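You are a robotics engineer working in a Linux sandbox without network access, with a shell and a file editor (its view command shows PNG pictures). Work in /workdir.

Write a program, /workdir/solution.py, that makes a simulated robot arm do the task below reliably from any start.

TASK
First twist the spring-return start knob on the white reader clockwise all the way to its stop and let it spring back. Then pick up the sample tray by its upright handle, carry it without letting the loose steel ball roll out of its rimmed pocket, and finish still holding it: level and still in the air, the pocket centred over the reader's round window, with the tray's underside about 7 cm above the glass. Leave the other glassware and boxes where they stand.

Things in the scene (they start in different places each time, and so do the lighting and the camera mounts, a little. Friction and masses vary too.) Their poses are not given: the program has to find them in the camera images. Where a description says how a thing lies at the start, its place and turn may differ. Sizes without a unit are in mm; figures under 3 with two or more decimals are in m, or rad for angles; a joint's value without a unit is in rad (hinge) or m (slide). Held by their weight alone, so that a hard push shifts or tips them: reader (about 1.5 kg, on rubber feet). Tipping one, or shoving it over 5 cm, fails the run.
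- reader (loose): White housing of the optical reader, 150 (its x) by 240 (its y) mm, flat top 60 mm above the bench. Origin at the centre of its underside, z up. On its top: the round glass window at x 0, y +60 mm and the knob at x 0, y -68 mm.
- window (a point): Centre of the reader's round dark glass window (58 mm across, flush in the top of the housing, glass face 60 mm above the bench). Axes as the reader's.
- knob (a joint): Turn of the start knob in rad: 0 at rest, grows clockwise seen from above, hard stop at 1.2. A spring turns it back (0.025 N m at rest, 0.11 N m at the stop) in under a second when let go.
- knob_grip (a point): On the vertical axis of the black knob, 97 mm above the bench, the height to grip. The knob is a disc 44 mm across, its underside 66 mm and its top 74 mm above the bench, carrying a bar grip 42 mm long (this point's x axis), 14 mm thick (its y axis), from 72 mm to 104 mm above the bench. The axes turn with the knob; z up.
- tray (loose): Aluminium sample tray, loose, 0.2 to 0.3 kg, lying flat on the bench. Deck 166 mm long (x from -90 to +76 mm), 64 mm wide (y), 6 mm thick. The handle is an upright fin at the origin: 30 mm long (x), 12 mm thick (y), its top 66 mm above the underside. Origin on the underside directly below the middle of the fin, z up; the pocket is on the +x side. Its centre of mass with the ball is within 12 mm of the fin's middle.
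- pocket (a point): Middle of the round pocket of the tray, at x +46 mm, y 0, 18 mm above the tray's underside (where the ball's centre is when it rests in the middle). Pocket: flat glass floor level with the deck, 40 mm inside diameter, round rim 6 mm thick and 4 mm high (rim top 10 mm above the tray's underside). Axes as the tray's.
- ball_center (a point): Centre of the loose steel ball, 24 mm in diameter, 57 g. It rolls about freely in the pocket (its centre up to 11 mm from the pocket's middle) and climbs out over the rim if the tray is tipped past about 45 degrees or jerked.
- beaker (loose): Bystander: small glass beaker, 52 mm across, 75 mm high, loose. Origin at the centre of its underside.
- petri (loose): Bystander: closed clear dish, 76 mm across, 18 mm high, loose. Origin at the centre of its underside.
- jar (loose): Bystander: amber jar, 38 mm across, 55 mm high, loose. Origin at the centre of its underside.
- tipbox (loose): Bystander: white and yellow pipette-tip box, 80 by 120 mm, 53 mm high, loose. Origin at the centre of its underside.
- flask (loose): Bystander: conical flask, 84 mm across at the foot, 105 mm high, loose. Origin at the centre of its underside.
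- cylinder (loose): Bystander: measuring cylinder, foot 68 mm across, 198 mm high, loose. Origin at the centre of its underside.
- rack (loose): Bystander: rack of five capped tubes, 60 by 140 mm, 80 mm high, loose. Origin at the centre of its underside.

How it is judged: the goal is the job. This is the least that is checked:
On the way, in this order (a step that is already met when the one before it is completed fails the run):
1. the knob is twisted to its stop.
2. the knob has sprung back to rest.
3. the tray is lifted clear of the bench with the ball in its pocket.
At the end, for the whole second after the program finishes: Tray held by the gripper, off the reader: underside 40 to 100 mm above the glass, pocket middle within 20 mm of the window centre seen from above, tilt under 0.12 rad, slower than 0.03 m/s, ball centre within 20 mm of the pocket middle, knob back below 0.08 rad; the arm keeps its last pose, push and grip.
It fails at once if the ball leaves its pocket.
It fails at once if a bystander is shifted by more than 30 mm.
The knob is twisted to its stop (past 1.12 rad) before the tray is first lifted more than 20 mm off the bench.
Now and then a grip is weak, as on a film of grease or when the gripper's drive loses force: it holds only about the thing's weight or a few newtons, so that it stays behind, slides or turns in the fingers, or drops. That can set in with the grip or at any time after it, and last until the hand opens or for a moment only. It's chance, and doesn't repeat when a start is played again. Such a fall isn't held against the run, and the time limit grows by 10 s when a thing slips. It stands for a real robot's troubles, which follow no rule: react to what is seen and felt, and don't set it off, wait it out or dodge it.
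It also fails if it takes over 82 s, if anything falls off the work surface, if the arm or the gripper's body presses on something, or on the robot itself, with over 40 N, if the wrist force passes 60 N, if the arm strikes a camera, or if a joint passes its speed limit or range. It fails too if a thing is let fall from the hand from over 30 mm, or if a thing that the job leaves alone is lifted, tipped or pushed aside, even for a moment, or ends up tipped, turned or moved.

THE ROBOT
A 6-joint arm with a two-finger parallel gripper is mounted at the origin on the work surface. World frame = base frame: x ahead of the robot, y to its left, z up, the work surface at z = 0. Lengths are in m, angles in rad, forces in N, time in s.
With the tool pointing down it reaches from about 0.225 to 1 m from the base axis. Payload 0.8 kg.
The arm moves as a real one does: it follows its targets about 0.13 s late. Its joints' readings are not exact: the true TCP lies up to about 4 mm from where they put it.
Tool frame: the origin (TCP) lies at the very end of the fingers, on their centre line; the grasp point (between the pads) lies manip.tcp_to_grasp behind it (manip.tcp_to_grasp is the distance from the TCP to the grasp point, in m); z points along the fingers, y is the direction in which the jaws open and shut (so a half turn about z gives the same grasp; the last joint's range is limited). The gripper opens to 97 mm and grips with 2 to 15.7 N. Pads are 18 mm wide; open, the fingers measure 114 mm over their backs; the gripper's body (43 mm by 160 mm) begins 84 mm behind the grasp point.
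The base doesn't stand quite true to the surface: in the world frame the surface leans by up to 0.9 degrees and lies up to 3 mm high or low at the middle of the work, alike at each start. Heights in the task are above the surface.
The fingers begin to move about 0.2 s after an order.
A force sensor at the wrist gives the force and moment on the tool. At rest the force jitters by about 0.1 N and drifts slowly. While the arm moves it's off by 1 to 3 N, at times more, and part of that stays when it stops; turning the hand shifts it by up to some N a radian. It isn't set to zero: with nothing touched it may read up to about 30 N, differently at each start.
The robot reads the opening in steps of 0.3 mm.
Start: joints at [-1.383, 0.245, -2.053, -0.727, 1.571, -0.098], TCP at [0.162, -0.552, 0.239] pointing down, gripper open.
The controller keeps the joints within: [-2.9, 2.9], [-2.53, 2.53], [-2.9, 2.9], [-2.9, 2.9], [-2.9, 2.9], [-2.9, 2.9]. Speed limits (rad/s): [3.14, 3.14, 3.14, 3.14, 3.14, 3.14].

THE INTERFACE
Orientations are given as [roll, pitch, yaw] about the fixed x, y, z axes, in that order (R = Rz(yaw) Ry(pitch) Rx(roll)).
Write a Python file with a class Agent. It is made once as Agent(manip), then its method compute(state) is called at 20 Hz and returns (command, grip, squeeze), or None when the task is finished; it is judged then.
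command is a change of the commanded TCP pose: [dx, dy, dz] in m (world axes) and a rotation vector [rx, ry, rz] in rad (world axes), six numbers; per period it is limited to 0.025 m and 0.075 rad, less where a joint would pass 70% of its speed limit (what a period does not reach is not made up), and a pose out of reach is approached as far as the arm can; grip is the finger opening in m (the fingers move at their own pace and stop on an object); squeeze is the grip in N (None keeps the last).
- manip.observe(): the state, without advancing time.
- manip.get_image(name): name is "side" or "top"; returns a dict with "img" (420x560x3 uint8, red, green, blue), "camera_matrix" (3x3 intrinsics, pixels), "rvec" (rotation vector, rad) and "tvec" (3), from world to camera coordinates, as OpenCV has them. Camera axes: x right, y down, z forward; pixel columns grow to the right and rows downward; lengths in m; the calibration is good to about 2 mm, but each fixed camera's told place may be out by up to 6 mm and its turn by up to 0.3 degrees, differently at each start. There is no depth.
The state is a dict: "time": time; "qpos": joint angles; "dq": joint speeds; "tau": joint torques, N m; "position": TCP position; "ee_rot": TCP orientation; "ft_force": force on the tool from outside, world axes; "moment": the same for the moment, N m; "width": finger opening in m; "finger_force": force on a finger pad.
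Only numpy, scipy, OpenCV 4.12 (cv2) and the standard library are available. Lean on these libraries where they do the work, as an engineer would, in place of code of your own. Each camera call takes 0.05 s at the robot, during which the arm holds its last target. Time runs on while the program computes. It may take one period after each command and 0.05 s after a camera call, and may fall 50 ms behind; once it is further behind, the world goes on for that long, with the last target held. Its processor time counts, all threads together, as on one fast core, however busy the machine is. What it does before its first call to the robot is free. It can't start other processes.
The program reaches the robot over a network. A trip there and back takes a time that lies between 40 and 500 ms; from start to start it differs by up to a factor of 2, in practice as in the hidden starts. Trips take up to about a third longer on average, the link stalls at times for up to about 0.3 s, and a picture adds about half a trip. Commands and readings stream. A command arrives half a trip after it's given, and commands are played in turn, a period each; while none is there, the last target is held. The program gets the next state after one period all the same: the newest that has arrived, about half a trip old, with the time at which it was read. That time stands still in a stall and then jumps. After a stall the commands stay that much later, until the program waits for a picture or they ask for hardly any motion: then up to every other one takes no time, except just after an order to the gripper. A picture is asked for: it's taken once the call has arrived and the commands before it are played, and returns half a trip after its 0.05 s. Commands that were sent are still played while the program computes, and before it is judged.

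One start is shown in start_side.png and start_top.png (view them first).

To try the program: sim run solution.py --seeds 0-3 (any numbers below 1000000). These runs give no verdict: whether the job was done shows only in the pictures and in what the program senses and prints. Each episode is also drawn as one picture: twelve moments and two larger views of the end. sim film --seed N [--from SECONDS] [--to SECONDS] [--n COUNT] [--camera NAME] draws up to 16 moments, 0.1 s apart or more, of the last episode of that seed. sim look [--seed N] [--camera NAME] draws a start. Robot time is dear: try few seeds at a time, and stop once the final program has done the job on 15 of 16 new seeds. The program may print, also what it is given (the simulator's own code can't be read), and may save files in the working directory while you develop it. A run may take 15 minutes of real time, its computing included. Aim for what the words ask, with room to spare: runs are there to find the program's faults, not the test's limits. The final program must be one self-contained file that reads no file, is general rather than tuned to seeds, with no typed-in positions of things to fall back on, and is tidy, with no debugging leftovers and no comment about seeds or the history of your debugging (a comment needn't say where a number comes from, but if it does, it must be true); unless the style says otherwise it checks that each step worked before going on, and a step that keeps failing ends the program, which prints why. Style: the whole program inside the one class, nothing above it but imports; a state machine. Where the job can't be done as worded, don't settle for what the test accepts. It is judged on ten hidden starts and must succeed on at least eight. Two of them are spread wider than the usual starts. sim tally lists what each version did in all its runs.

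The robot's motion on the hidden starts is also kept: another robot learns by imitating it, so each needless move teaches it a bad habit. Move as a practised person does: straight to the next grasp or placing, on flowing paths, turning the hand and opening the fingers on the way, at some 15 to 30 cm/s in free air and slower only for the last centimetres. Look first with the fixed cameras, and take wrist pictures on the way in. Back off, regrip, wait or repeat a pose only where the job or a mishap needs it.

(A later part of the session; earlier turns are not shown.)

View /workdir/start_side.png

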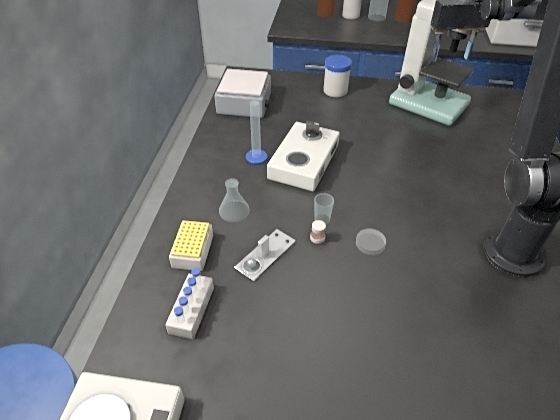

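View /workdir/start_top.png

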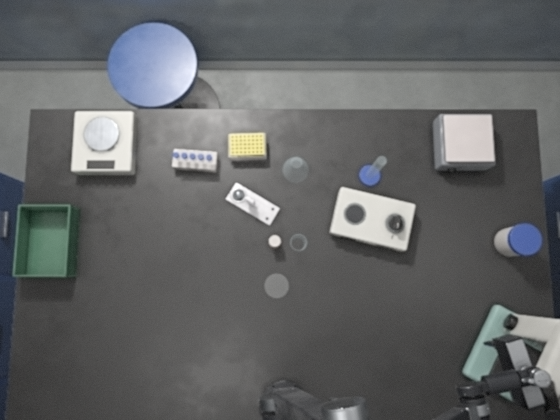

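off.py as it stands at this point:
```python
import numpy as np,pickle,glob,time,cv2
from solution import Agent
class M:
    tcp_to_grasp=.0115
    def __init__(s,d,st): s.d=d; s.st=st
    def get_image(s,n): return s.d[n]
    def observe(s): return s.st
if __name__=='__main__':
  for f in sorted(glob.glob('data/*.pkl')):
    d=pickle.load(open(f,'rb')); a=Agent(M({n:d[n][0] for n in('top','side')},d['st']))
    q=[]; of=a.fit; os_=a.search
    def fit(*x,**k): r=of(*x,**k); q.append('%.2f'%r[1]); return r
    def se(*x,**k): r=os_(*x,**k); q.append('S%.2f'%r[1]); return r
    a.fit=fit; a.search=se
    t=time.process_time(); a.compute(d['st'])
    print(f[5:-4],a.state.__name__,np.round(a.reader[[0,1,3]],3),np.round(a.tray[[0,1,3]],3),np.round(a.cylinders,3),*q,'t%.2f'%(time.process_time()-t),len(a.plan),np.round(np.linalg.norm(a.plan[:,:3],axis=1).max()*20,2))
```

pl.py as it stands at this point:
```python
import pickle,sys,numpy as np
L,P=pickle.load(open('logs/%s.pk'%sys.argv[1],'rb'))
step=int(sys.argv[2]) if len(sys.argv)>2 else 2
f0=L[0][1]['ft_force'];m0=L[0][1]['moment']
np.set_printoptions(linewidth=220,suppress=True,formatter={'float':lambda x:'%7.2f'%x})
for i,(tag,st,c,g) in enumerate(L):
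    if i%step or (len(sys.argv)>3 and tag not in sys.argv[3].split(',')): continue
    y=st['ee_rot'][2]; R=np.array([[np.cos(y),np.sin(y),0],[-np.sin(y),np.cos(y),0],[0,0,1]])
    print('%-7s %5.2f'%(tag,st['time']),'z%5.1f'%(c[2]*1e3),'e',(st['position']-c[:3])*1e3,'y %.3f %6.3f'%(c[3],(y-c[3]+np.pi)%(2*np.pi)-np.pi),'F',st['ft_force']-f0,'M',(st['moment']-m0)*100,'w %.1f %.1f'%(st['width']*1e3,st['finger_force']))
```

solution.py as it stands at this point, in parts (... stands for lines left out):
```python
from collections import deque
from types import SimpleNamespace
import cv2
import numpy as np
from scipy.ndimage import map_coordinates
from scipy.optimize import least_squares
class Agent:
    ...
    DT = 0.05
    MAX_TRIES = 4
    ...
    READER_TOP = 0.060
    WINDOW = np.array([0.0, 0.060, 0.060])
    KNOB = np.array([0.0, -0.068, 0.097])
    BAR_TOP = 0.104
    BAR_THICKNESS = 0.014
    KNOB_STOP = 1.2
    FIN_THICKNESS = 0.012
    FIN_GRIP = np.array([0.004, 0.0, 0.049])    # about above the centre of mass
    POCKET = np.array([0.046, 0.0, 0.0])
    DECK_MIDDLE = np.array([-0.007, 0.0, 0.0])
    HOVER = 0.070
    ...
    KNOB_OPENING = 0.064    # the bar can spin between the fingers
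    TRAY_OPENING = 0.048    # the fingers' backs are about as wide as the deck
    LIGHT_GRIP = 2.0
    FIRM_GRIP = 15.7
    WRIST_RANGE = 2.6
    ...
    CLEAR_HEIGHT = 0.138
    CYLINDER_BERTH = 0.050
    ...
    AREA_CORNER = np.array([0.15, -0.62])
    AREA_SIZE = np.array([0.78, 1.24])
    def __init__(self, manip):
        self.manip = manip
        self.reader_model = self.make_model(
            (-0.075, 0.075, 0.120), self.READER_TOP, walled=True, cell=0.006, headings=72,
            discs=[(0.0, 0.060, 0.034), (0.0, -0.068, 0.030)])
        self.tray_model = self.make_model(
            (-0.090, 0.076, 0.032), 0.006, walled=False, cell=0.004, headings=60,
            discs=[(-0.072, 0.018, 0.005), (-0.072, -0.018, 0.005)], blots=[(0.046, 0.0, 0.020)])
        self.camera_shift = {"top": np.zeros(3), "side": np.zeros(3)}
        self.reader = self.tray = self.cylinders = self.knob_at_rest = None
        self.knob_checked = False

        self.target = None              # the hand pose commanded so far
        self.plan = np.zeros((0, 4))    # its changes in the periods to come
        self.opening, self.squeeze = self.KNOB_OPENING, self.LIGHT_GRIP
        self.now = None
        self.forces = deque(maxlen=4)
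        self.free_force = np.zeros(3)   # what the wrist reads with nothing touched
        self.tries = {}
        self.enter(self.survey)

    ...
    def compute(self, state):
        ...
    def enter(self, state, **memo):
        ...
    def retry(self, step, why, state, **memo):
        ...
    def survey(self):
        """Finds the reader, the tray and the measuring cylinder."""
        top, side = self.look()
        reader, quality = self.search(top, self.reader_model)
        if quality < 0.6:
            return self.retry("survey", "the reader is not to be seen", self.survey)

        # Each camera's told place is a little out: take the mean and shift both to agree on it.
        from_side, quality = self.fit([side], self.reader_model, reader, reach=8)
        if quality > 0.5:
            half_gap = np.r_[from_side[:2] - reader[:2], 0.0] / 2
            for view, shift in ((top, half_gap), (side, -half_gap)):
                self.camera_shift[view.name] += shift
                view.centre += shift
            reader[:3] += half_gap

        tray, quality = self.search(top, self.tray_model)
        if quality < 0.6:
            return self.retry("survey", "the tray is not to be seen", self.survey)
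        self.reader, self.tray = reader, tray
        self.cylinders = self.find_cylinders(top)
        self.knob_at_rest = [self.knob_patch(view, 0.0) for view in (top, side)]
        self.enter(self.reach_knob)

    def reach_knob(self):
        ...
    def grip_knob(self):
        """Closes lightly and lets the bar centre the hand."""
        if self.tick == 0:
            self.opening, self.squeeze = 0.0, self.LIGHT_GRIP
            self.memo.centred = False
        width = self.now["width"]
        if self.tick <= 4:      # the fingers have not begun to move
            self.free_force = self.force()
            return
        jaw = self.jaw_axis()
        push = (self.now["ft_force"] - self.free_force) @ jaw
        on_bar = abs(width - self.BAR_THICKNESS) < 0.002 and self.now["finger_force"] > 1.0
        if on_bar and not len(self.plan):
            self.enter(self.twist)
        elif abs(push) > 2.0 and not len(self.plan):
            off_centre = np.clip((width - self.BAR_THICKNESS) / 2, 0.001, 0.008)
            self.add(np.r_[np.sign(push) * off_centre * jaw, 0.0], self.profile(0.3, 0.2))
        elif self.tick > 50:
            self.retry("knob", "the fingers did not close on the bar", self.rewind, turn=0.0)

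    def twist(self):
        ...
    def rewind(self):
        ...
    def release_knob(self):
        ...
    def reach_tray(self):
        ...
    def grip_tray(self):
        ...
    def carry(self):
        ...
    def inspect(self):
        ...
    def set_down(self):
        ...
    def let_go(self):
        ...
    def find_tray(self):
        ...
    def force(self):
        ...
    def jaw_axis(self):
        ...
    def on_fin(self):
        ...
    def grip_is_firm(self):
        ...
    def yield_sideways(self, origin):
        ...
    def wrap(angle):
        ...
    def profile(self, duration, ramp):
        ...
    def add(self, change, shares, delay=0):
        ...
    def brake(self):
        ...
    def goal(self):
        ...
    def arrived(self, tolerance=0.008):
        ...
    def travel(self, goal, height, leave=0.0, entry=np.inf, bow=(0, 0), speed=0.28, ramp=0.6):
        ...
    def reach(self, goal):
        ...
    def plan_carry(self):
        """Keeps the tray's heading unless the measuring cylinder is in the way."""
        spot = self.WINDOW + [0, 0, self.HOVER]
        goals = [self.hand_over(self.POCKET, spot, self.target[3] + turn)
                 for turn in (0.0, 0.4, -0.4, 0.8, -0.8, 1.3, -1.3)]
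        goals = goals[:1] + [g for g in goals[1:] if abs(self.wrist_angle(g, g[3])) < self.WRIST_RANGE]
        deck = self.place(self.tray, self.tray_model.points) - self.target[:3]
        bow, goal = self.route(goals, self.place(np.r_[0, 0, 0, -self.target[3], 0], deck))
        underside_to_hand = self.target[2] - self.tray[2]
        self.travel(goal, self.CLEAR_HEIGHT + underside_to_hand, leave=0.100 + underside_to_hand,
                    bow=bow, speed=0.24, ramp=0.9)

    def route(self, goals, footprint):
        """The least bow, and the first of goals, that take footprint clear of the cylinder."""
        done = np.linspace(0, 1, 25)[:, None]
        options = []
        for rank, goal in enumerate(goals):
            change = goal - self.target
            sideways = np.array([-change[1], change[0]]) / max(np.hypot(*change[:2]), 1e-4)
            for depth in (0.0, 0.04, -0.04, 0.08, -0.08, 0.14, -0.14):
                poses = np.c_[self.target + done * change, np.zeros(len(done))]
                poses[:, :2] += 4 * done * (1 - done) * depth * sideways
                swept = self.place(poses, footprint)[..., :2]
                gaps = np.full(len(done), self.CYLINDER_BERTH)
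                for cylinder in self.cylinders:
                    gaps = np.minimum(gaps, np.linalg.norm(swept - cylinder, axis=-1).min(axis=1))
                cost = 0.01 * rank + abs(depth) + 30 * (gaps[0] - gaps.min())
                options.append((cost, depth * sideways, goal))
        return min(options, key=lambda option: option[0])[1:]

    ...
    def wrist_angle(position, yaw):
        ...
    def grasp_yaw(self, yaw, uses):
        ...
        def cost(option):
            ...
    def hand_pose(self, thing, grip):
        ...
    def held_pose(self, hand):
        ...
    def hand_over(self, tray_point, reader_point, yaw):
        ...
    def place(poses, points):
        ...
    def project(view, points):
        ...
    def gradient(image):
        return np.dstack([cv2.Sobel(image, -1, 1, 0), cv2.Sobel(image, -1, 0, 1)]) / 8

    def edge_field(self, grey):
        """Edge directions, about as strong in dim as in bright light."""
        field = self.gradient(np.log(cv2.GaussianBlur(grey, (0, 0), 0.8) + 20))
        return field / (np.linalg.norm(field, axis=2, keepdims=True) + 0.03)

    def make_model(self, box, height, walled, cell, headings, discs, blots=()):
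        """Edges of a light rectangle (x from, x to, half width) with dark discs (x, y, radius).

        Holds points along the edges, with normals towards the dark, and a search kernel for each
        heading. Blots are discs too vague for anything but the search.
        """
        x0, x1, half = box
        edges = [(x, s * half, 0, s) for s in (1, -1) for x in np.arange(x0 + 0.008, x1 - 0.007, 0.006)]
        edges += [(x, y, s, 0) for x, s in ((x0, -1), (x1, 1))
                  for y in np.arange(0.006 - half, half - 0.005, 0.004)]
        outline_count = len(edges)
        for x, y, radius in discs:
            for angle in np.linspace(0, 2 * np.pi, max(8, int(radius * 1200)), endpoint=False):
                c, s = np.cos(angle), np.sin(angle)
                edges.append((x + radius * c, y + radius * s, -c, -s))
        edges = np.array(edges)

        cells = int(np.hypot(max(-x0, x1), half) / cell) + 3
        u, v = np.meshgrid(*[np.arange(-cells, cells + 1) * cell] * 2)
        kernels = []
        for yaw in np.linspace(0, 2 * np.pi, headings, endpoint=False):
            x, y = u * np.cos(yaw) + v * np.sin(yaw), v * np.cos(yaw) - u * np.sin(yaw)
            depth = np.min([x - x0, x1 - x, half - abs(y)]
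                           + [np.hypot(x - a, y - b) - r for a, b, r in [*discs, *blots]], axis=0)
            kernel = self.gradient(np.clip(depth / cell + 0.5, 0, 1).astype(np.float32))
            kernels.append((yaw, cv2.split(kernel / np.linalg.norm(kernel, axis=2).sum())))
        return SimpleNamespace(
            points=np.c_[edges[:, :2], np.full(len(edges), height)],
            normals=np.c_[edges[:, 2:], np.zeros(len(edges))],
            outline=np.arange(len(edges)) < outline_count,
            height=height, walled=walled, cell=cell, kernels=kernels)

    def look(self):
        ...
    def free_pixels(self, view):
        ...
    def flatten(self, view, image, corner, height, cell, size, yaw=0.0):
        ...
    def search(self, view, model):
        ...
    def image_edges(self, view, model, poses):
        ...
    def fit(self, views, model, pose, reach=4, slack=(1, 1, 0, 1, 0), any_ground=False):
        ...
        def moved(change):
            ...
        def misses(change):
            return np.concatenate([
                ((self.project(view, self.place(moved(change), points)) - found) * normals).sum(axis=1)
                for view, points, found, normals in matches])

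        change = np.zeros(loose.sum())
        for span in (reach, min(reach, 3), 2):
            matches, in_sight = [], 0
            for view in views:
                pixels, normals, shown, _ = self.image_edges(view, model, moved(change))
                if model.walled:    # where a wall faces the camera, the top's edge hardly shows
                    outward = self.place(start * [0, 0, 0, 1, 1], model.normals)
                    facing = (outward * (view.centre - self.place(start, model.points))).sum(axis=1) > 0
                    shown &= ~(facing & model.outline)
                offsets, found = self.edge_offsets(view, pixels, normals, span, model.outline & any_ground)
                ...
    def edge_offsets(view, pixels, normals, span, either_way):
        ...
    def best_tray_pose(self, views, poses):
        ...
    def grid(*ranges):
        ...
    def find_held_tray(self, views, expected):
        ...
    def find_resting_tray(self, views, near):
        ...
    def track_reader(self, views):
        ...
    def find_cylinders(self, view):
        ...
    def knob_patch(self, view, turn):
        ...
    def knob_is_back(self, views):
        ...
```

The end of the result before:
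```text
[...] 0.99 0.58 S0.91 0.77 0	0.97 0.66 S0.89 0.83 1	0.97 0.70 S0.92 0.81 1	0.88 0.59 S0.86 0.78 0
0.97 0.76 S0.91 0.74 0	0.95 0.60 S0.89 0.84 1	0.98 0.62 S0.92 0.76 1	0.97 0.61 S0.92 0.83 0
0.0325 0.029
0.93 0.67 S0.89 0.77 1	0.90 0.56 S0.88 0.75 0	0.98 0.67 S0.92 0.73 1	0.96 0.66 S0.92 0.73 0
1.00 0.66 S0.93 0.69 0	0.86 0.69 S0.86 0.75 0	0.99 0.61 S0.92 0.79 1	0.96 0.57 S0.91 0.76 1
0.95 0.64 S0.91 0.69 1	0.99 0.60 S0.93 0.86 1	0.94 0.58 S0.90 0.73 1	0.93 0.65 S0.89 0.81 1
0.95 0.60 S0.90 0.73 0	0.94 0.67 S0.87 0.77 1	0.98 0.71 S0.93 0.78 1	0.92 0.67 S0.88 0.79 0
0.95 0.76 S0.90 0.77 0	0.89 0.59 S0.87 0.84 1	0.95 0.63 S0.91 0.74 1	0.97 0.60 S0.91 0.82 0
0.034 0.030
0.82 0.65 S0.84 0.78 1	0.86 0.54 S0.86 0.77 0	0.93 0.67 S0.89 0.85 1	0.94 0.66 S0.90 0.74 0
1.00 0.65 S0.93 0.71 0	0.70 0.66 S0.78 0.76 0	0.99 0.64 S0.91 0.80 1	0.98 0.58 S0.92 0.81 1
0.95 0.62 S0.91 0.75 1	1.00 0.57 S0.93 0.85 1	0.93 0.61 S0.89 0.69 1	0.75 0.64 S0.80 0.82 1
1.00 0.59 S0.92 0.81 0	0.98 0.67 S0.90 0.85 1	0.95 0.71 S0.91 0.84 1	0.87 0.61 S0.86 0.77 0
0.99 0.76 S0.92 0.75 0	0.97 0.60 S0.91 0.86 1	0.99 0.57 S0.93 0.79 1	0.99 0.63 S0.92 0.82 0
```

```bash
cd /workdir; sed -i -E "s/discs=\[\(0.0, 0.060, [0-9.]+\), \(0.0, -0.068, [0-9.]+\)\]/discs=[(0.0, 0.060, 0.0325), (0.0, -0.068, 0.029)]/" solution.py
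cat > wrap.py <<'E'

import pickle,zlib
Base=Agent
class Agent(Base):
    def __init__(s,m):
        s.log=[];s.pics=[];s.last=None;s.tl=[];s.key=None
        class M:
            tcp_to_grasp=m.tcp_to_grasp
            observe=staticmethod(m.observe)
            @staticmethod
            def get_image(n):
                c=m.get_image(n)
                if n=='top': s.pics.append((s.state.__name__,s.now,{},dict(target=s.target.copy(),reader=s.reader,tray=s.tray,pickup=getattr(s,'pickup',None))))
                s.pics[-1][2][n]=c
                if s.key is None: s.key='%04d'%(zlib.crc32(np.array(c['tvec']).tobytes())%10000)
                return c
        super().__init__(M)
    def track_reader(s,v):
        r=s.reader.copy(); super().track_reader(v); print('  reader moved',np.round((s.reader-r)[[0,1,3]]*1e3,1),'knob',np.round((s.place(s.reader,s.KNOB)-s.place(r,s.KNOB))[:2]*1e3,1))
    def knob_is_back(s,views):
        print('  knob',[[round(float(cv2.matchTemplate(s.knob_patch(v,t),r[1:-1,1:-1],cv2.TM_CCOEFF_NORMED).max()),2) for t in (0,.3,.7,1.2)] for v,r in zip(views,s.knob_at_rest)])
        return super().knob_is_back(views)
    def find_held_tray(s,v,e):
        r=super().find_held_tray(v,e); print('  held',np.round((r[0]-e)*1e3,1),round(r[1],2)); return r
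    def find_resting_tray(s,v,e):
        r=super().find_resting_tray(v,e); print('  resting',np.round((r[0]-e)*1e3,1),round(r[1],2)); return r
    def hook(s,out): return out
    def compute(s,st):
        out=super().compute(st)
        n=s.state.__name__ if s.state else 'end'
        if n!=s.last: s.tl.append('%s %.1f'%(n,st['time'])); s.last=n
        if out is not None: out=s.hook(out)
        s.log.append((n,st,s.target.copy(),s.opening))
        if out is None or len(s.log)%100==0: pickle.dump((s.log,s.pics),open('logs/%s.pk'%s.key,'wb'))
        if out is None: print(s.key,' | '.join(s.tl))
        return out
E
cat solution.py wrap.py > dev.py; sim run dev.py --seeds 4-7
```

```text
seed 4: ran (14.88 s, 0.66 s of it while the program computed)
  peaks (forces smoothed over 0.04 s; joint_speed as a share of its limit): {'wrist_N': 9.74, 'joint_speed': 0.35}
  printed:
      reader moved [ -2.3  -0.9 -11.3] knob [-3.  -0.7]
      knob [[0.97, 0.94, 0.73, 0.48], [0.9, 0.82, 0.41, 0.16]]
      held [-3.2 -1.3 -3.5  8.4 39.6] 0.86
    Done: pocket 4 mm off the window, underside 67 mm above it, tilt 0.04 rad.
    1207 reach_knob 0.0 | grip_knob 3.3 | twist 4.0 | release_knob 5.7 | reach_tray 6.0 | grip_tray 9.0 | carry 9.5 | inspect 13.1 | end 13.2
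seed 5: ran (36.2 s, 1.43 s of it while the program computed)
  peaks (forces smoothed over 0.04 s; joint_speed as a share of its limit): {'wrist_N': 17.05, 'joint_speed': 0.35}
  printed:
      reader moved [-0.  -0.   0.9] knob [ 0.1 -0. ]
      knob [[1.0, 0.94, 0.66, 0.39], [1.0, 0.87, 0.63, 0.3]]
      held [ 1.5 -6.2  5.5 -4.8 81.6] 0.86
    16.2 s: the tray has slipped in the fingers; trying again.
      reader moved [ 0.1 -0.1  0.3] knob [ 0.1 -0.1]
      resting [ 5.  -2.5  0.   6.4  0. ] 0.58
      held [ -1.5  -2.5   5.9 -12.1  68.9] 0.82
    22.3 s: the tray has slipped in the fingers; trying again.
      reader moved [0.2 0.2 1.8] knob [0.3 0.2]
      resting [1.3 0.6 0.  4.2 0. ] 0.69
      held [ -1.   -2.7   5.3 -13.5  69.3] 0.81
    28.6 s: the tray has slipped in the fingers; trying again.
      reader moved [0.1 0.4 1.2] knob [0.2 0.3]
      resting [ 1.3 -0.3 -0.   8.2  0. ] 0.66
      held [ -0.6  -3.    5.5 -12.7  64.3] 0.89
    Giving up on the tray: the tray has slipped in the fingers.
    3990 reach_knob 0.0 | grip_knob 4.8 | twist 5.4 | release_knob 7.1 | reach_tray 7.5 | grip_tray 10.7 | carry 11.2 | inspect 15.8 | set_down 15.9 | let_go 18.0 | reach_tray 18.5 | grip_tray 19.4 | carry 20.0 | inspect 22.0 | set_down 22.1 | let_go 24.1 | reach_tray 24.6 | grip_tray 25.7 | carry 26.2 | inspect 28.2 | set_down 28.3 | let_go 30.4 | reach_tray 30.9 | grip_tray 31.9 | carry 32.4 | inspect 34.4 | end 34.5
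seed 6: ran (15.69 s, 0.62 s of it while the program computed)
  peaks (forces smoothed over 0.04 s; joint_speed as a share of its limit): {'wrist_N': 23.69, 'joint_speed': 0.35}
  printed:
      reader moved [-1.2 -0.8 -7.3] knob [-1.7 -0.8]
      knob [[0.98, 0.94, 0.7, 0.48], [0.91, 0.76, 0.45, 0.03]]
      held [ -0.3   4.6   1.9  30.6 -11.2] 0.79
    Done: pocket 6 mm off the window, underside 72 mm above it, tilt -0.01 rad.
    7450 reach_knob 0.0 | grip_knob 3.2 | twist 4.4 | release_knob 6.1 | reach_tray 6.4 | grip_tray 9.7 | carry 10.3 | inspect 14.0 | end 14.1
seed 7: ran (15.13 s, 0.68 s of it while the program computed)
  peaks (forces smoothed over 0.04 s; joint_speed as a share of its limit): {'wrist_N': 7.31, 'joint_speed': 0.48}
  printed:
      reader moved [ 0.   0.  -1.6] knob [-0.1  0. ]
      knob [[1.0, 0.96, 0.73, 0.36], [1.0, 0.71, 0.32, 0.12]]
      held [ 2.4 -0.8  0.6  6.9 13.9] 0.82
    Done: pocket 3 mm off the window, underside 71 mm above it, tilt 0.01 rad.
    7523 reach_knob 0.0 | grip_knob 4.4 | twist 5.1 | release_knob 6.8 | reach_tray 7.1 | grip_tray 9.3 | carry 9.9 | inspect 13.4 | end 13.5
seed 4 drawn, picture: /workdir/pics/film_26_4.png
seed 5 drawn, picture: /workdir/pics/film_26_5.png
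seed 6 drawn, picture: /workdir/pics/film_26_6.png
seed 7 drawn, picture: /workdir/pics/film_26_7.png
4 run
```

```bash
cd /workdir; cat > v3.py <<'E'
import pickle,sys,numpy as np,cv2
from off import *
rows=[]
for k in sys.argv[1:]:
    L,P=pickle.load(open('logs/%s.pk'%k,'rb'))
    m=M(P[0][2],P[0][1]); a=Agent(m); a.compute(P[0][1])
    for tag,st,c,x in P[1:]:
        if tag=='grip_tray': continue
        m.d=c; a.now=st; a.target=x['target']; a.reader=x['reader']; a.tray=x['tray']; a.pickup=x['pickup']
        vs=a.look(); e=a.held_pose(a.target)
        p,q=a.find_held_tray(vs,e) if tag=='inspect' else a.find_resting_tray(vs,a.tray)
        print(k,tag,np.round((p-e)*1e3,1),round(q,2),np.round(e,2),[np.round((a.fit([v],a.tray_model,p,2,(.02,.02,.004,.02,.3),True)[0]-e)*1e3,1) for v in vs])
        row=[]
        for v in vs:
            u=a.project(v,a.place(e,np.zeros(3))); o=np.rint(u).astype(int)-50
            im=cv2.resize(cv2.getRectSubPix(v.image,(101,101),tuple(map(float,o+50))),None,fx=4,fy=4,interpolation=cv2.INTER_CUBIC)
            px,n,sh,_=a.image_edges(v,a.tray_model,p)
            for w,s in zip(px,sh): cv2.circle(im,tuple(np.rint((w-o+.5)*4-.5).astype(int).tolist()),1,(255,0,0) if s else (0,90,255),-1)
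            row.append(im)
        rows.append(np.hstack(row))
rows=rows[:8]
if len(rows)%2: rows.append(rows[0]*0)
cv2.imwrite('a.png',np.vstack([np.hstack(rows[i:i+2]) for i in range(0,len(rows),2)])[...,::-1])
E
python3 v3.py 1207 7450 7523 3990;  python3 pl.py 7450 1 grip_knob,twist,release_knob,grip_tray| cut -c1-170
```

View /workdir/a.png

```text
1207 inspect [-3.2 -1.3 -3.5  8.4 39.6] 0.86 [ 0.57 -0.23  0.13  2.08  0.  ] [array([ -4.2,  -1.8,  -3.6, -12.6,  52.6]), array([-3.6,  9.5,  5.3,  1.4, 27.1])]
7450 inspect [ -0.3   4.6   1.9  30.6 -11.2] 0.79 [ 0.38 -0.09  0.13  5.86  0.  ] [array([ -0.4,   4.8,   9. ,  34. , -31.1]), array([ 1.1, 15.7, 11.8, -4.5, 19.6])]
7523 inspect [ 2.4 -0.8  0.6  6.9 13.9] 0.82 [0.5  0.22 0.13 5.89 0.  ] [array([ -0.8,  -2.9,  17.5,   2.6, -31.1]), array([ 2.4, -0.9,  0.3,  8.8, 13.4])]
3990 inspect [ 1.5 -6.2  5.5 -4.8 81.6] 0.86 [0.5  0.33 0.13 2.37 0.  ] [array([  2.7,  -4.1,   4.6,  -3.6, -61.5]), array([  0.3,  -5.7,   3.8, -19.8,  28.4])]
3990 find_tray [ 5.  -2.5  4.3  6.4  0. ] 0.58 [0.46 0.37 0.06 2.37 0.  ] [array([   8.3,    1.2,    6.8,  -36. , -143.1]), array([ 8.7, 15.6, 45.6, 50.7, 37.4])]
3990 inspect [ -1.5  -2.5   5.9 -12.1  68.9] 0.82 [0.5  0.33 0.13 2.38 0.  ] [array([ -0.6,  -0.8,   5.6,   0.2, -95.1]), array([ -1.9,  -1.8,   7.3, -22.9,  64.6])]
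3990 find_tray [1.3 0.6 4.3 4.2 0. ] 0.69 [0.47 0.36 0.06 2.38 0.  ] [array([  2.9,   2.5,   5.4, -21. , -93.9]), array([  3. ,  22.5,  50.3,  10.8, -48. ])]
3990 inspect [ -1.   -2.7   5.3 -13.5  69.3] 0.81 [0.5  0.33 0.13 2.38 0.  ] [array([ -0. ,  -0.9,   5. ,  -7. , -80.1]), array([ -1.5,   3.1,  11.8, -19.1,   1.8])]
3990 find_tray [ 1.3 -0.3  4.3  8.2  0. ] 0.66 [0.47 0.36 0.06 2.38 0.  ] [array([  2.4,   1.3,   4.3, -13.3, -50.8]), array([ 3.5, 19.9, 49.8,  7.1, 10.9])]
3990 inspect [ -0.6  -3.    5.5 -12.7  64.3] 0.89 [0.5  0.33 0.13 2.39 0.  ] [array([  0.1,  -1.4,   5.4,  -7.3, -61.3]), array([ -1.3,   1.2,  10.6, -23.2,  17. ])]
grip_knob  3.18 z 85.5 e [   0.42   -0.58    4.51] y -0.090  0.000 F [  -0.13    0.58    0.76] M [  -7.85    1.52  -13.43] w 63.9 0.0
grip_knob  3.23 z 85.5 e [   0.27   -0.47    2.74] y -0.090  0.000 F [  -0.35    0.27    0.21] M [  -6.70    0.83  -12.22] w 63.9 0.0
grip_knob  3.28 z 85.5 e [   0.19   -0.40    1.73] y -0.090  0.000 F [  -0.53   -0.16    0.01] M [  -7.55    2.32  -11.42] w 63.9 0.0
grip_knob  3.33 z 85.5 e [   0.21   -0.41    1.29] y -0.090  0.000 F [  -0.38   -0.19    0.13] M [  -7.83    2.09  -11.89] w 63.9 0.0
grip_knob  3.38 z 85.5 e [   0.25   -0.44    1.17] y -0.090  0.000 F [  -0.40   -0.18    0.04] M [  -7.41    1.27  -12.25] w 63.9 0.0
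grip_knob  3.43 z 85.5 e [   0.30   -0.47    1.18] y -0.090  0.000 F [  -0.47   -0.21    0.21] M [  -7.75   -0.19  -12.98] w 63.9 0.0
grip_knob  3.48 z 85.5 e [   0.32   -0.50    1.19] y -0.090  0.000 F [  -0.43   -0.13    0.06] M [  -6.69    0.79  -12.12] w 59.8 0.0
grip_knob  3.53 z 85.5 e [   0.32   -0.50    1.17] y -0.090  0.000 F [  -0.61   -0.20    0.15] M [  -8.22    1.65  -13.98] w 53.8 0.0
grip_knob  3.58 z 85.5 e [   0.31   -0.50    1.13] y -0.090  0.000 F [  -0.57   -0.25    0.14] M [  -8.14    2.80  -11.99] w 46.7 0.0
grip_knob  3.63 z 85.5 e [   0.29   -0.48    1.07] y -0.090  0.000 F [  -0.47   -0.23    0.11] M [  -8.84    1.05  -13.40] w 39.6 0.0
grip_knob  3.68 z 85.5 e [   0.28   -0.47    1.01] y -0.090  0.000 F [  -0.66   -0.08    0.08] M [  -7.56    1.22  -12.63] w 32.2 0.0
grip_knob  3.73 z 85.5 e [   0.27   -0.45    0.97] y -0.090  0.000 F [  -0.32   -0.11    0.13] M [  -7.60    2.20  -12.68] w 24.8 0.0
grip_knob  3.78 z 85.5 e [   0.13   -0.84    1.00] y -0.090  0.000 F [  -0.14   -5.11   -3.26] M [ -92.36   -8.52  -11.98] w 18.0 2.1
grip_knob  3.83 z 85.5 e [   0.08   -0.69    0.97] y -0.090  0.000 F [  -0.87   -4.87   -1.34] M [ -88.46    6.22  -11.60] w 16.9 2.1
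grip_knob  3.88 z 85.5 e [   0.12   -0.09    0.96] y -0.090  0.000 F [  -0.73   -4.46   -0.86] M [ -84.71    5.29  -12.28] w 16.9 2.0
grip_knob  3.93 z 85.5 e [   0.17    0.49    0.96] y -0.090  0.000 F [  -0.47   -4.15   -0.90] M [ -81.19    4.96  -10.74] w 16.9 2.0
grip_knob  3.98 z 85.5 e [   0.19    0.84    0.95] y -0.090  0.001 F [  -0.81   -3.96   -0.97] M [ -80.60    4.36  -10.91] w 16.9 2.0
grip_knob  4.03 z 85.5 e [   0.21    0.95    0.96] y -0.090  0.001 F [  -0.81   -4.15   -0.73] M [ -81.03    5.84  -12.78] w 16.9 2.0
grip_knob  4.08 z 85.5 e [   0.21    1.00    0.96] y -0.090  0.002 F [  -0.95   -3.99   -0.63] M [ -80.78    6.19  -12.79] w 16.9 2.0
grip_knob  4.13 z 85.5 e [   0.23    1.23    0.96] y -0.090  0.003 F [  -0.85   -4.10   -0.63] M [ -82.77    5.26  -13.92] w 16.9 2.0
grip_knob  4.18 z 85.5 e [   0.27    1.66    0.96] y -0.090  0.003 F [  -0.83   -4.06   -0.67] M [ -81.83    5.52  -12.09] w 16.9 2.0
grip_knob  4.23 z 85.5 e [   0.30    2.03    0.97] y -0.090  0.004 F [  -0.34   -3.88   -0.72] M [ -80.41    1.39  -11.46] w 16.9 2.0
grip_knob  4.28 z 85.5 e [   0.28    2.02    0.90] y -0.090  0.003 F [  -0.17   -3.72    2.96] M [ -83.88   -2.32  -11.98] w 16.4 2.0
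grip_knob  4.33 z 85.5 e [   0.22    1.85    0.87] y -0.090  0.003 F [   0.64   -4.06    3.51] M [ -86.63  -19.07  -13.46] w 16.1 2.0
twist    4.38 z 85.5 e [  -0.02    1.79    0.81] y -0.090  0.003 F [   1.45   -4.08    2.87] M [ -86.83  -34.08  -10.82] w 15.3 2.0
twist    4.43 z 85.5 e [  -0.27    1.44    0.78] y -0.092  0.005 F [  -2.09  -10.38    3.78] M [-147.88    7.17  -13.98] w 13.7 18.4
twist    4.48 z 85.5 e [  -0.29    1.51    0.71] y -0.098  0.010 F [  -1.21   -1.37    7.61] M [ -33.85   16.20  -10.74] w 13.9 15.7
twist    4.53 z 85.5 e [  -0.30    1.48    0.70] y -0.110  0.022 F [  -1.29   -0.93    8.17] M [ -23.07   15.17  -10.15] w 13.9 15.7
twist    4.58 z 85.5 e [  -0.31    1.49    0.68] y -0.129  0.040 F [  -0.95   -0.32    8.88] M [ -16.48   13.97  -10.71] w 13.9 15.7
twist    4.63 z 85.5 e [  -0.30    1.46    0.70] y -0.156  0.067 F [  -1.00   -0.17    9.19] M [ -12.93   11.02   -8.20] w 13.9 15.7
twist    4.68 z 85.5 e [  -0.32    1.49    0.68] y -0.191  0.095 F [  -1.45   -0.04    9.63] M [  -6.56   14.26  -10.80] w 13.9 15.7
twist    4.73 z 85.5 e [  -0.28    1.53    0.69] y -0.233  0.126 F [  -1.56    0.81   10.04] M [  -0.05   18.20   -9.30] w 13.9 15.7
twist    4.78 z 85.5 e [  -0.25    1.58    0.68] y -0.281  0.156 F [  -1.65    1.11   10.94] M [  12.91   28.34  -10.18] w 13.9 15.7
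twist    4.83 z 85.5 e [  -0.21    1.62    0.66] y -0.333  0.182 F [  -1.66    1.92   11.92] M [  25.66   35.00   -9.36] w 13.9 15.7
twist    4.88 z 85.5 e [  -0.09    1.56    0.64] y -0.386  0.203 F [  -2.38    3.31   12.94] M [  45.92   50.75   -9.43] w 13.9 15.7
twist    4.93 z 85.5 e [   0.12    1.46    0.63] y -0.440  0.217 F [  -3.20    4.28   14.75] M [  69.77   65.48  -10.56] w 13.9 15.7
twist    4.98 z 85.5 e [   0.33    1.38    0.60] y -0.494  0.226 F [  -3.89    4.87   15.51] M [  90.42   75.71   -8.65] w 13.9 15.7
twist    5.03 z 85.5 e [   0.58    1.29    0.59] y -0.548  0.231 F [  -4.62    6.43   17.76] M [ 114.34   90.28   -7.09] w 13.9 15.7
twist    5.08 z 85.5 e [   0.80    1.19    0.58] y -0.602  0.234 F [  -4.79    7.30   18.36] M [ 139.63   98.99   -7.79] w 13.9 15.7
twist    5.13 z 85.5 e [   1.04    1.11    0.57] y -0.656  0.235 F [  -4.83    8.41   18.56] M [ 162.26  105.95   -7.42] w 13.9 15.7
twist    5.18 z 85.5 e [   1.30    1.03    0.56] y -0.710  0.236 F [  -6.56    9.14   19.53] M [ 181.30  110.77   -4.52] w 13.9 15.7
twist    5.23 z 85.5 e [   1.54    0.92    0.56] y -0.764  0.236 F [  -5.75   10.28   18.82] M [ 191.98  100.14   -4.15] w 13.9 15.7
twist    5.28 z 85.5 e [   1.77    0.81    0.55] y -0.817  0.236 F [  -5.19   11.67   19.54] M [ 207.73  100.65   -4.61] w 13.9 15.7
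twist    5.33 z 85.5 e [   1.99    0.69    0.54] y -0.871  0.236 F [  -5.20   12.00   19.07] M [ 220.03   91.81   -5.23] w 13.9 15.7
twist    5.38 z 85.5 e [   2.20    0.55    0.55] y -0.925  0.235 F [  -3.66   12.20   19.57] M [ 228.93   83.86   -0.40] w 13.9 15.7
twist    5.43 z 85.5 e [   2.39    0.41    0.56] y -0.979  0.235 F [  -3.13   12.75   19.33] M [ 237.48   71.42   -3.66] w 13.9 15.7
twist    5.48 z 85.5 e [   2.55    0.27    0.56] y -1.033  0.235 F [  -2.13   12.33   19.58] M [ 242.57   54.90    0.04] w 13.9 15.7
twist    5.53 z 85.5 e [   2.61   -0.17    0.62] y -1.087  0.234 F [   0.91    8.83   14.79] M [ 157.49  -20.23   -0.06] w 13.9 15.7
twist    5.58 z 85.5 e [   2.62   -0.36    0.64] y -1.138  0.232 F [   3.12    8.74   12.97] M [ 169.76  -50.37    0.78] w 13.9 15.7
twist    5.63 z 85.5 e [   2.56   -0.64    0.67] y -1.186  0.225 F [   3.81    8.78   10.73] M [ 147.26  -66.36    3.30] w 13.9 15.7
twist    5.68 z 85.5 e [   2.41   -1.00    0.68] y -1.229  0.214 F [   3.34    6.43    8.83] M [ 111.79  -73.16    4.26] w 13.9 15.7
twist    5.73 z 85.5 e [   2.22   -1.33    0.69] y -1.264  0.195 F [   3.18    5.50    7.63] M [  97.19  -69.35    5.73] w 13.9 15.7
twist    5.78 z 85.5 e [   2.12   -1.50    0.72] y -1.291  0.171 F [   4.02    5.17    6.08] M [  94.55  -98.69    6.19] w 13.9 15.7
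twist    5.83 z 85.5 e [   1.86   -1.74    0.72] y -1.309  0.142 F [   3.85    3.53    5.02] M [  65.46  -86.42    8.25] w 13.9 15.7
twist    5.88 z 85.5 e [   1.68   -1.79    0.73] y -1.321  0.111 F [   5.19    2.76    3.38] M [  43.95  -98.44    9.31] w 13.9 15.7
twist    5.93 z 85.5 e [   1.42   -1.91    0.73] y -1.327  0.081 F [   4.78    2.44    3.60] M [  34.75  -98.98   11.59] w 13.9 15.7
twist    5.98 z 85.5 e [   1.16   -1.99    0.75] y -1.329  0.055 F [   4.78    1.90    3.00] M [  23.08  -99.15    9.61] w 13.9 15.7
twist    6.03 z 85.5 e [   0.90   -2.01    0.75] y -1.330  0.034 F [   4.52    0.94    2.85] M [  12.17  -97.97   17.04] w 13.9 15.7
release_knob  6.08 z 85.5 e [   0.85   -2.00    0.75] y -1.330  0.020 F [   3.61    0.88    4.47] M [  18.45  -84.55   32.08] w 13.9 15.8
release_knob  6.13 z 85.5 e [   0.83   -1.98    0.74] y -1.330  0.011 F [   4.02    1.06    4.02] M [  17.64  -84.78   35.65] w 13.9 16.0
release_knob  6.18 z 85.5 e [   0.82   -1.93    0.75] y -1.330  0.005 F [   3.83    0.42    3.80] M [   7.73  -86.67   35.15] w 13.9 16.0
release_knob  6.23 z 85.5 e [   0.75   -1.91    0.75] y -1.330  0.003 F [   3.39    0.12    4.13] M [  -1.12  -76.73   38.28] w 14.2 16.1
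release_knob  6.28 z 85.5 e [   0.74   -1.91    0.75] y -1.330  0.001 F [   3.59   -0.66    3.90] M [ -10.71  -76.65   39.22] w 14.2 16.1
release_knob  6.33 z 85.5 e [   0.69   -1.83    0.74] y -1.330 -0.000 F [   1.98    0.30    4.97] M [   3.53  -45.57   20.01] w 14.2 7.8
grip_tray  9.73 z 37.5 e [  -1.35   -0.96    2.86] y -0.427 -0.000 F [  -1.02    0.14   -0.22] M [  -4.71    0.47  -18.12] w 48.0 0.0
grip_tray  9.78 z 37.5 e [  -1.35   -0.96    1.42] y -0.427 -0.000 F [  -0.58    0.03    0.04] M [  -7.43    4.23  -19.15] w 48.0 0.0
grip_tray 10.06 z 37.5 e [   0.02   -0.36    1.00] y -0.427  0.000 F [  -0.55    0.02    0.06] M [  -3.76    2.75  -19.20] w 41.0 0.0
grip_tray 10.11 z 37.5 e [   0.03   -0.36    1.00] y -0.427  0.000 F [  -0.38    0.21    0.02] M [  -5.12    2.01  -19.22] w 34.4 0.0
grip_tray 10.16 z 37.5 e [   0.05   -0.36    1.01] y -0.427  0.000 F [  -0.40    0.18    0.13] M [  -5.92    2.01  -20.56] w 27.3 0.0
grip_tray 10.21 z 37.5 e [   0.06   -0.35    1.01] y -0.427  0.000 F [  -0.47   -0.01    0.18] M [  -6.48    2.78  -18.62] w 19.9 0.0
grip_tray 10.26 z 37.5 e [   0.11   -0.06    1.12] y -0.427  0.000 F [  -0.13    0.76    0.16] M [   6.07   -1.59  -17.49] w 12.6 0.3
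```

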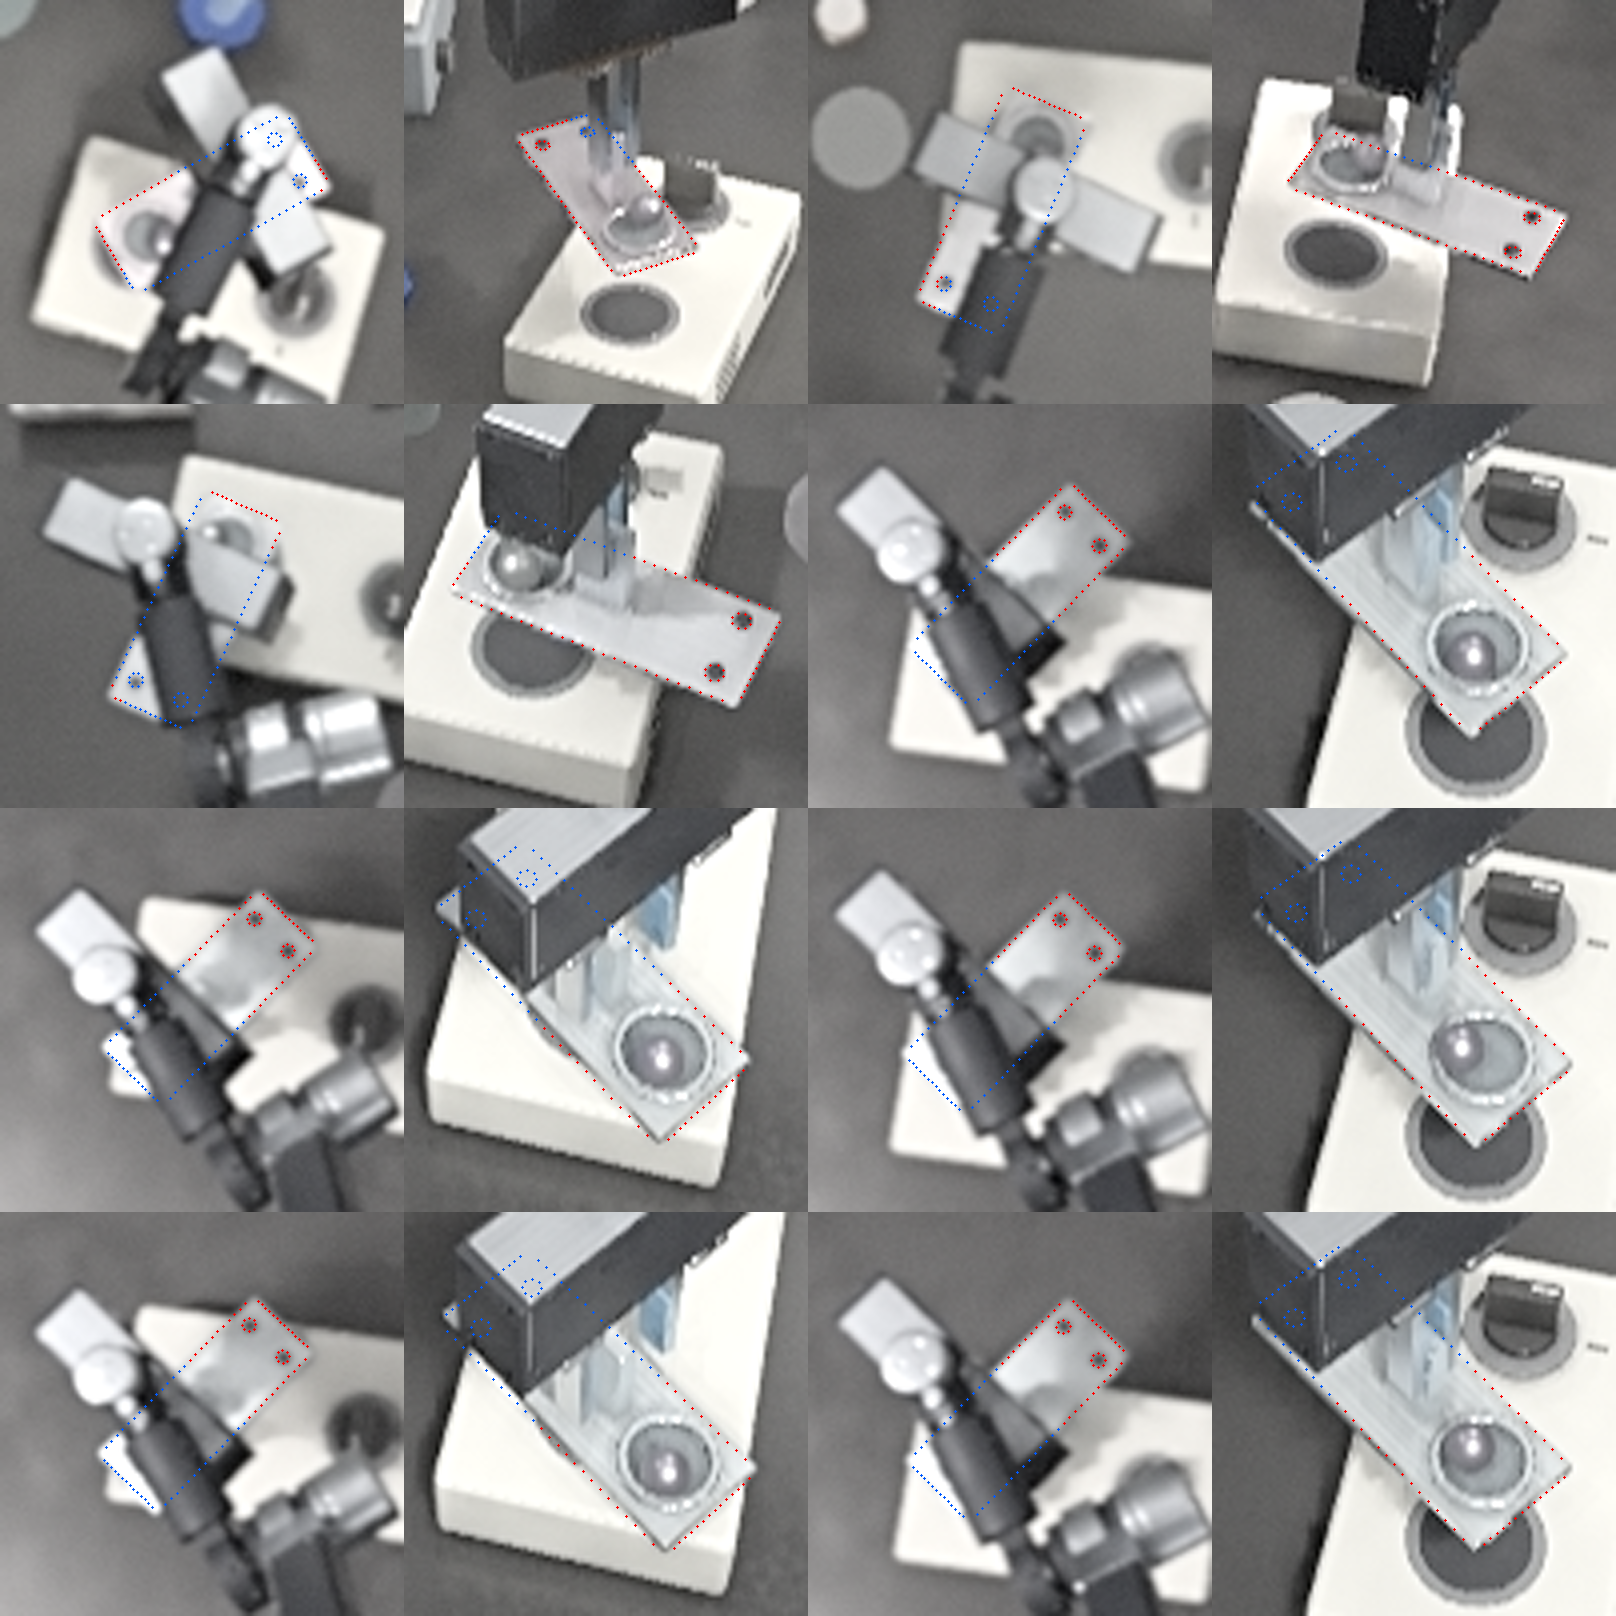

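```bash
cd /workdir; python3 - <<'E'
s=open('solution.py').read()
def rep(a,b):
    global s
    assert s.count(a)==1,a
    s=s.replace(a,b)
rep("self.READER_TOP, walled=True, cell","self.READER_TOP, cell")
rep("0.006, walled=False, cell","0.006, cell")
rep("box, height, walled, cell","box, height, cell")
rep("height=height, walled=walled, ","height=height, ")
rep('''                if model.walled:    # where a wall faces the camera, the top's edge hardly shows
                    outward = self.place(start * [0, 0, 0, 1, 1], model.normals)
                    facing = (outward * (view.centre - self.place(start, model.points))).sum(axis=1) > 0
                    shown &= ~(facing & model.outline)
''','''                # Where a side wall is in sight, its upper and lower edge can't be told apart.
                feet = self.project(view, self.place(moved(change), model.points * [1, 1, 0]))
                shown &= ~(model.outline & (((feet - pixels) * normals).sum(axis=1) > 1.0))
''')
rep("np.clip((width - self.BAR_THICKNESS) / 2, 0.001, 0.008)","np.clip((width - self.BAR_THICKNESS) / 2, 0.0, 0.007) + 0.0015")
rep('''        """Keeps the tray's heading unless the measuring cylinder is in the way."""
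        spot = self.WINDOW + [0, 0, self.HOVER]
        goals = [self.hand_over(self.POCKET, spot, self.target[3] + turn)
                 for turn in (0.0, 0.4, -0.4, 0.8, -0.8, 1.3, -1.3)]
        goals = goals[:1] + [g for g in goals[1:] if abs(self.wrist_angle(g, g[3])) < self.WRIST_RANGE]
''','''        """Turns the tray no more than lets the side camera see both its ends past the gripper."""
        spot = self.WINDOW + [0, 0, self.HOVER]
        sight = self.place(self.reader, spot) - self.side_camera

        def cost(goal):
            off_broadside = np.arcsin(abs(np.cos(goal[3] - np.arctan2(sight[1], sight[0]))))
            past_range = abs(self.wrist_angle(goal, goal[3])) - self.WRIST_RANGE
            return (0.02 * abs(goal[3] - self.target[3]) + 0.2 * max(off_broadside - 0.4, 0.0)
                    + 100 * max(past_range, 0.0))

        goals = [self.hand_over(self.POCKET, spot, self.target[3] + turn)
                 for turn in np.linspace(-2.0, 2.0, 21)]
''')
rep("self.route(goals, self.place(np.r_[0, 0, 0, -self.target[3], 0], deck))","self.route(goals, self.place(np.r_[0, 0, 0, -self.target[3], 0], deck), cost)")
rep("self.tray_model.points) - self.target[:3]","self.tray_model.points[::3]) - self.target[:3]")
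rep('''    def route(self, goals, footprint):
        """The least bow, and the first of goals, that take footprint clear of the cylinder."""
''','''    def route(self, goals, footprint, goal_cost=lambda goal: 0.0):
        """The least bow, and the best of goals, that take footprint clear of the cylinder."""
''')
rep("        for rank, goal in enumerate(goals):\n","        for goal in sorted(goals, key=goal_cost):\n            if options and goal_cost(goal) > min(option[0] for option in options):\n                break\n")
rep("0.01 * rank + abs(depth)","goal_cost(goal) + abs(depth)")
rep("self.reader, self.tray = reader, tray\n","self.reader, self.tray, self.side_camera = reader, tray, side.centre\n")
rep("self.cylinders = self.knob_at_rest = None\n","self.cylinders = self.knob_at_rest = self.side_camera = None\n        self.pickup = None              # the hand pose at which the tray was last picked up\n")
open('solution.py','w').write(s)
E
python3 off.py | sed -E 's/.*\]\] //' | paste - -; python3 v3.py 1207 7450 7523 3990 | sed 's/\[array.*//'; cat solution.py wrap.py > dev.py; sim run dev.py --seeds 5,8,9,10 || sim run dev.py --seeds 8-11
```

```text
0.93 0.67 S0.89 0.77 1.00 S0.89 t1.09 73 0.32	0.90 0.56 S0.88 0.75 0.98 S0.87 t0.97 55 0.31
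0.98 0.67 S0.92 0.73 1.00 S0.90 t0.85 74 0.32	0.96 0.66 S0.92 0.73 0.91 S0.84 t0.96 53 0.31
0.88 0.66 S0.87 0.69 0.89 S0.84 t0.99 74 0.32	0.89 0.78 S0.88 0.75 0.91 S0.86 t0.88 54 0.31
0.99 0.67 S0.92 0.79 1.00 S0.90 t0.94 50 0.32	0.94 0.67 S0.90 0.76 1.00 S0.89 t0.98 57 0.31
0.83 0.68 S0.85 0.69 1.00 S0.90 t0.89 76 0.31	0.99 0.70 S0.93 0.86 1.00 S0.89 t0.78 80 0.32
0.94 0.52 S0.90 0.73 1.00 S0.88 t0.81 85 0.32	0.93 0.65 S0.89 0.81 1.00 S0.90 t0.81 78 0.32
0.97 0.76 S0.91 0.81 0.94 S0.84 t0.89 73 0.31	0.94 0.67 S0.87 0.77 1.00 S0.90 t1.00 59 0.31
0.98 0.71 S0.93 0.78 1.00 S0.89 t0.97 80 0.32	0.92 0.67 S0.88 0.79 0.99 S0.88 t0.97 48 0.31
0.95 0.76 S0.90 0.66 0.85 S0.81 t0.98 78 0.32	0.93 0.75 S0.89 0.84 1.00 S0.89 t0.96 48 0.32
0.97 0.71 S0.92 0.74 1.00 S0.90 t0.98 71 0.32	0.97 0.60 S0.91 0.82 0.99 S0.89 t0.93 39 0.31
1207 inspect [-3.3 -1.5 -4.2 10.3 46.3] 0.92 [ 0.57 -0.23  0.13  2.08  0.  ] 
7450 inspect [ -1.9   2.3   2.3  -3.7 -16.5] 0.76 [ 0.38 -0.09  0.13  5.86  0.  ] 
7523 inspect [ 2.2 -1.1  0.8  5.8 14.9] 0.69 [0.5  0.22 0.13 5.89 0.  ] 
3990 inspect [ 1.6 -6.3  4.8 -0.7 85.4] 0.89 [0.5  0.33 0.13 2.37 0.  ] 
3990 find_tray [ 5.9 -1.7  4.3 -5.5  0. ] 0.61 [0.46 0.37 0.06 2.37 0.  ] 
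3990 inspect [-1.5 -2.7  4.9 -2.7 61.2] 0.85 [0.5  0.33 0.13 2.38 0.  ] 
3990 find_tray [ 0.  -0.5  4.3 13.8  0. ] 0.77 [0.47 0.36 0.06 2.38 0.  ] 
3990 inspect [-1.1 -2.9  4.1 -0.5 57.9] 0.84 [0.5  0.33 0.13 2.38 0.  ] 
3990 find_tray [-0.1 -1.6  4.3 27.1  0. ] 0.72 [0.47 0.36 0.06 2.38 0.  ] 
3990 inspect [-0.8 -3.5  4.8 -1.9 70.7] 0.9 [0.5  0.33 0.13 2.39 0.  ] 
seed 5: ran (17.81 s, 0.78 s of it while the program computed)
  peaks (forces smoothed over 0.04 s; joint_speed as a share of its limit): {'wrist_N': 10.55, 'joint_speed': 0.35}
  printed:
      reader moved [-0.1 -0.1  1.1] knob [ 0.  -0.1]
      knob [[0.99, 0.93, 0.64, 0.39], [1.0, 0.87, 0.62, 0.3]]
      held [ 2.6 -3.4  2.5  3.1 -5.7] 0.96
    Done: pocket 4 mm off the window, underside 73 mm above it, tilt -0.01 rad.
    3990 reach_knob 0.0 | grip_knob 5.0 | twist 5.6 | release_knob 7.3 | reach_tray 7.7 | grip_tray 10.8 | carry 11.4 | inspect 16.0 | end 16.1
seed 8: ran (15.82 s, 0.61 s of it while the program computed)
  peaks (forces smoothed over 0.04 s; joint_speed as a share of its limit): {'wrist_N': 11.22, 'joint_speed': 0.35}
  printed:
      reader moved [ -1.4  -9.2 -26.6] knob [-3.2 -9.5]
      knob [[0.99, 0.95, 0.76, 0.51], [0.98, 0.59, 0.23, -0.1]]
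      held [-7.3 -3.8  3.6  4.2 -3.3] 0.83
    Done: pocket 8 mm off the window, underside 74 mm above it, tilt -0.00 rad.
    0941 reach_knob 0.0 | grip_knob 3.5 | twist 5.5 | release_knob 7.3 | reach_tray 7.6 | grip_tray 10.4 | carry 11.0 | inspect 14.1 | end 14.2
seed 9: ran (39.16 s, 1.31 s of it while the program computed)
  peaks (forces smoothed over 0.04 s; joint_speed as a share of its limit): {'wrist_N': 21.67, 'joint_speed': 0.35}
  printed:
      reader moved [ 0.  -0.  -0.4] knob [-0. -0.]
      knob [[1.0, 0.95, 0.68, 0.44], [1.0, 0.78, 0.5, 0.21]]
      held [  8.3 -10.4 -20.3  21.2 -24.6] 0.85
    17.3 s: the tray has slipped in the fingers; trying again.
      reader moved [ 0.7 -2.9 -0.1] knob [ 0.7 -2.9]
      resting [ 10.7  -2.9   0.  -23.8   0. ] 0.72
      held [  0.8 -15.6 -25.1  14.2 -44.6] 0.74
    24.1 s: the tray has slipped in the fingers; trying again.
      reader moved [-0.1  0.5  1.2] knob [0.  0.5]
      resting [ 2.3  0.5  0.  13.8  0. ] 0.7
      held [  1.  -13.6 -20.2  16.5 -63.9] 0.78
    30.9 s: the tray has slipped in the fingers; trying again.
      reader moved [ 0.  -0.1  0.1] knob [ 0.  -0.1]
      resting [ 1.6 -0.3  0.   0.5  0. ] 0.68
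      held [  0.3 -15.2 -24.4   6.9 -38. ] 0.7
    Giving up on the tray: the tray has slipped in the fingers.
    4626 reach_knob 0.0 | grip_knob 5.1 | twist 6.3 | release_knob 8.0 | reach_tray 8.3 | grip_tray 11.5 | carry 12.1 | inspect 17.0 | set_down 17.1 | let_go 19.8 | reach_tray 20.3 | grip_tray 21.2 | carry 21.8 | inspect 23.8 | set_down 23.9 | let_go 26.6 | reach_tray 27.2 | grip_tray 28.1 | carry 28.6 | inspect 30.6 | set_down 30.7 | let_go 33.4 | reach_tray 33.9 | grip_tray 34.9 | carry 35.4 | inspect 37.4 | end 37.5
seed 10: ran (24.22 s, 0.96 s of it while the program computed)
  peaks (forces smoothed over 0.04 s; joint_speed as a share of its limit): {'wrist_N': 15.68, 'joint_speed': 0.4}
  printed:
      reader moved [ -4.9  -7.1 -20.6] knob [-6.3 -6.7]
      knob [[0.98, 0.93, 0.71, 0.47], [0.88, 0.72, 0.33, 0.08]]
      held [  6.8   4.9   4.8  34.1 -89.2] 0.72
    14.5 s: the tray has slipped in the fingers; trying again.
      reader moved [-0.1  0.9  1.3] knob [0.  0.9]
      resting [ 7.   2.4  0.  26.7  0. ] 0.75
      held [  8.1  75.6  52.2 -15.3  16. ] 0.47
    20.6 s: the pocket is off the window; trying again.
      held [  1.    5.2  -1.  -15.8   5.1] 0.82
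    21.7 s: the pocket is off the window; trying again.
      held [ 2.1  4.  -1.9  2.9 14.4] 0.8
    Done: pocket 1 mm off the window, underside 68 mm above it, tilt 0.01 rad.
    7288 reach_knob 0.0 | grip_knob 3.2 | twist 4.3 | release_knob 6.1 | reach_tray 6.4 | grip_tray 9.9 | carry 10.4 | inspect 14.1 | set_down 14.2 | let_go 16.3 | reach_tray 16.8 | grip_tray 17.8 | carry 18.3 | inspect 20.3 | end 22.5
seed 5 drawn, picture: /workdir/pics/film_30_5.png
seed 8 drawn, picture: /workdir/pics/film_30_8.png
seed 9 drawn, picture: /workdir/pics/film_30_9.png
seed 10 drawn, picture: /workdir/pics/film_30_10.png
4 run
```

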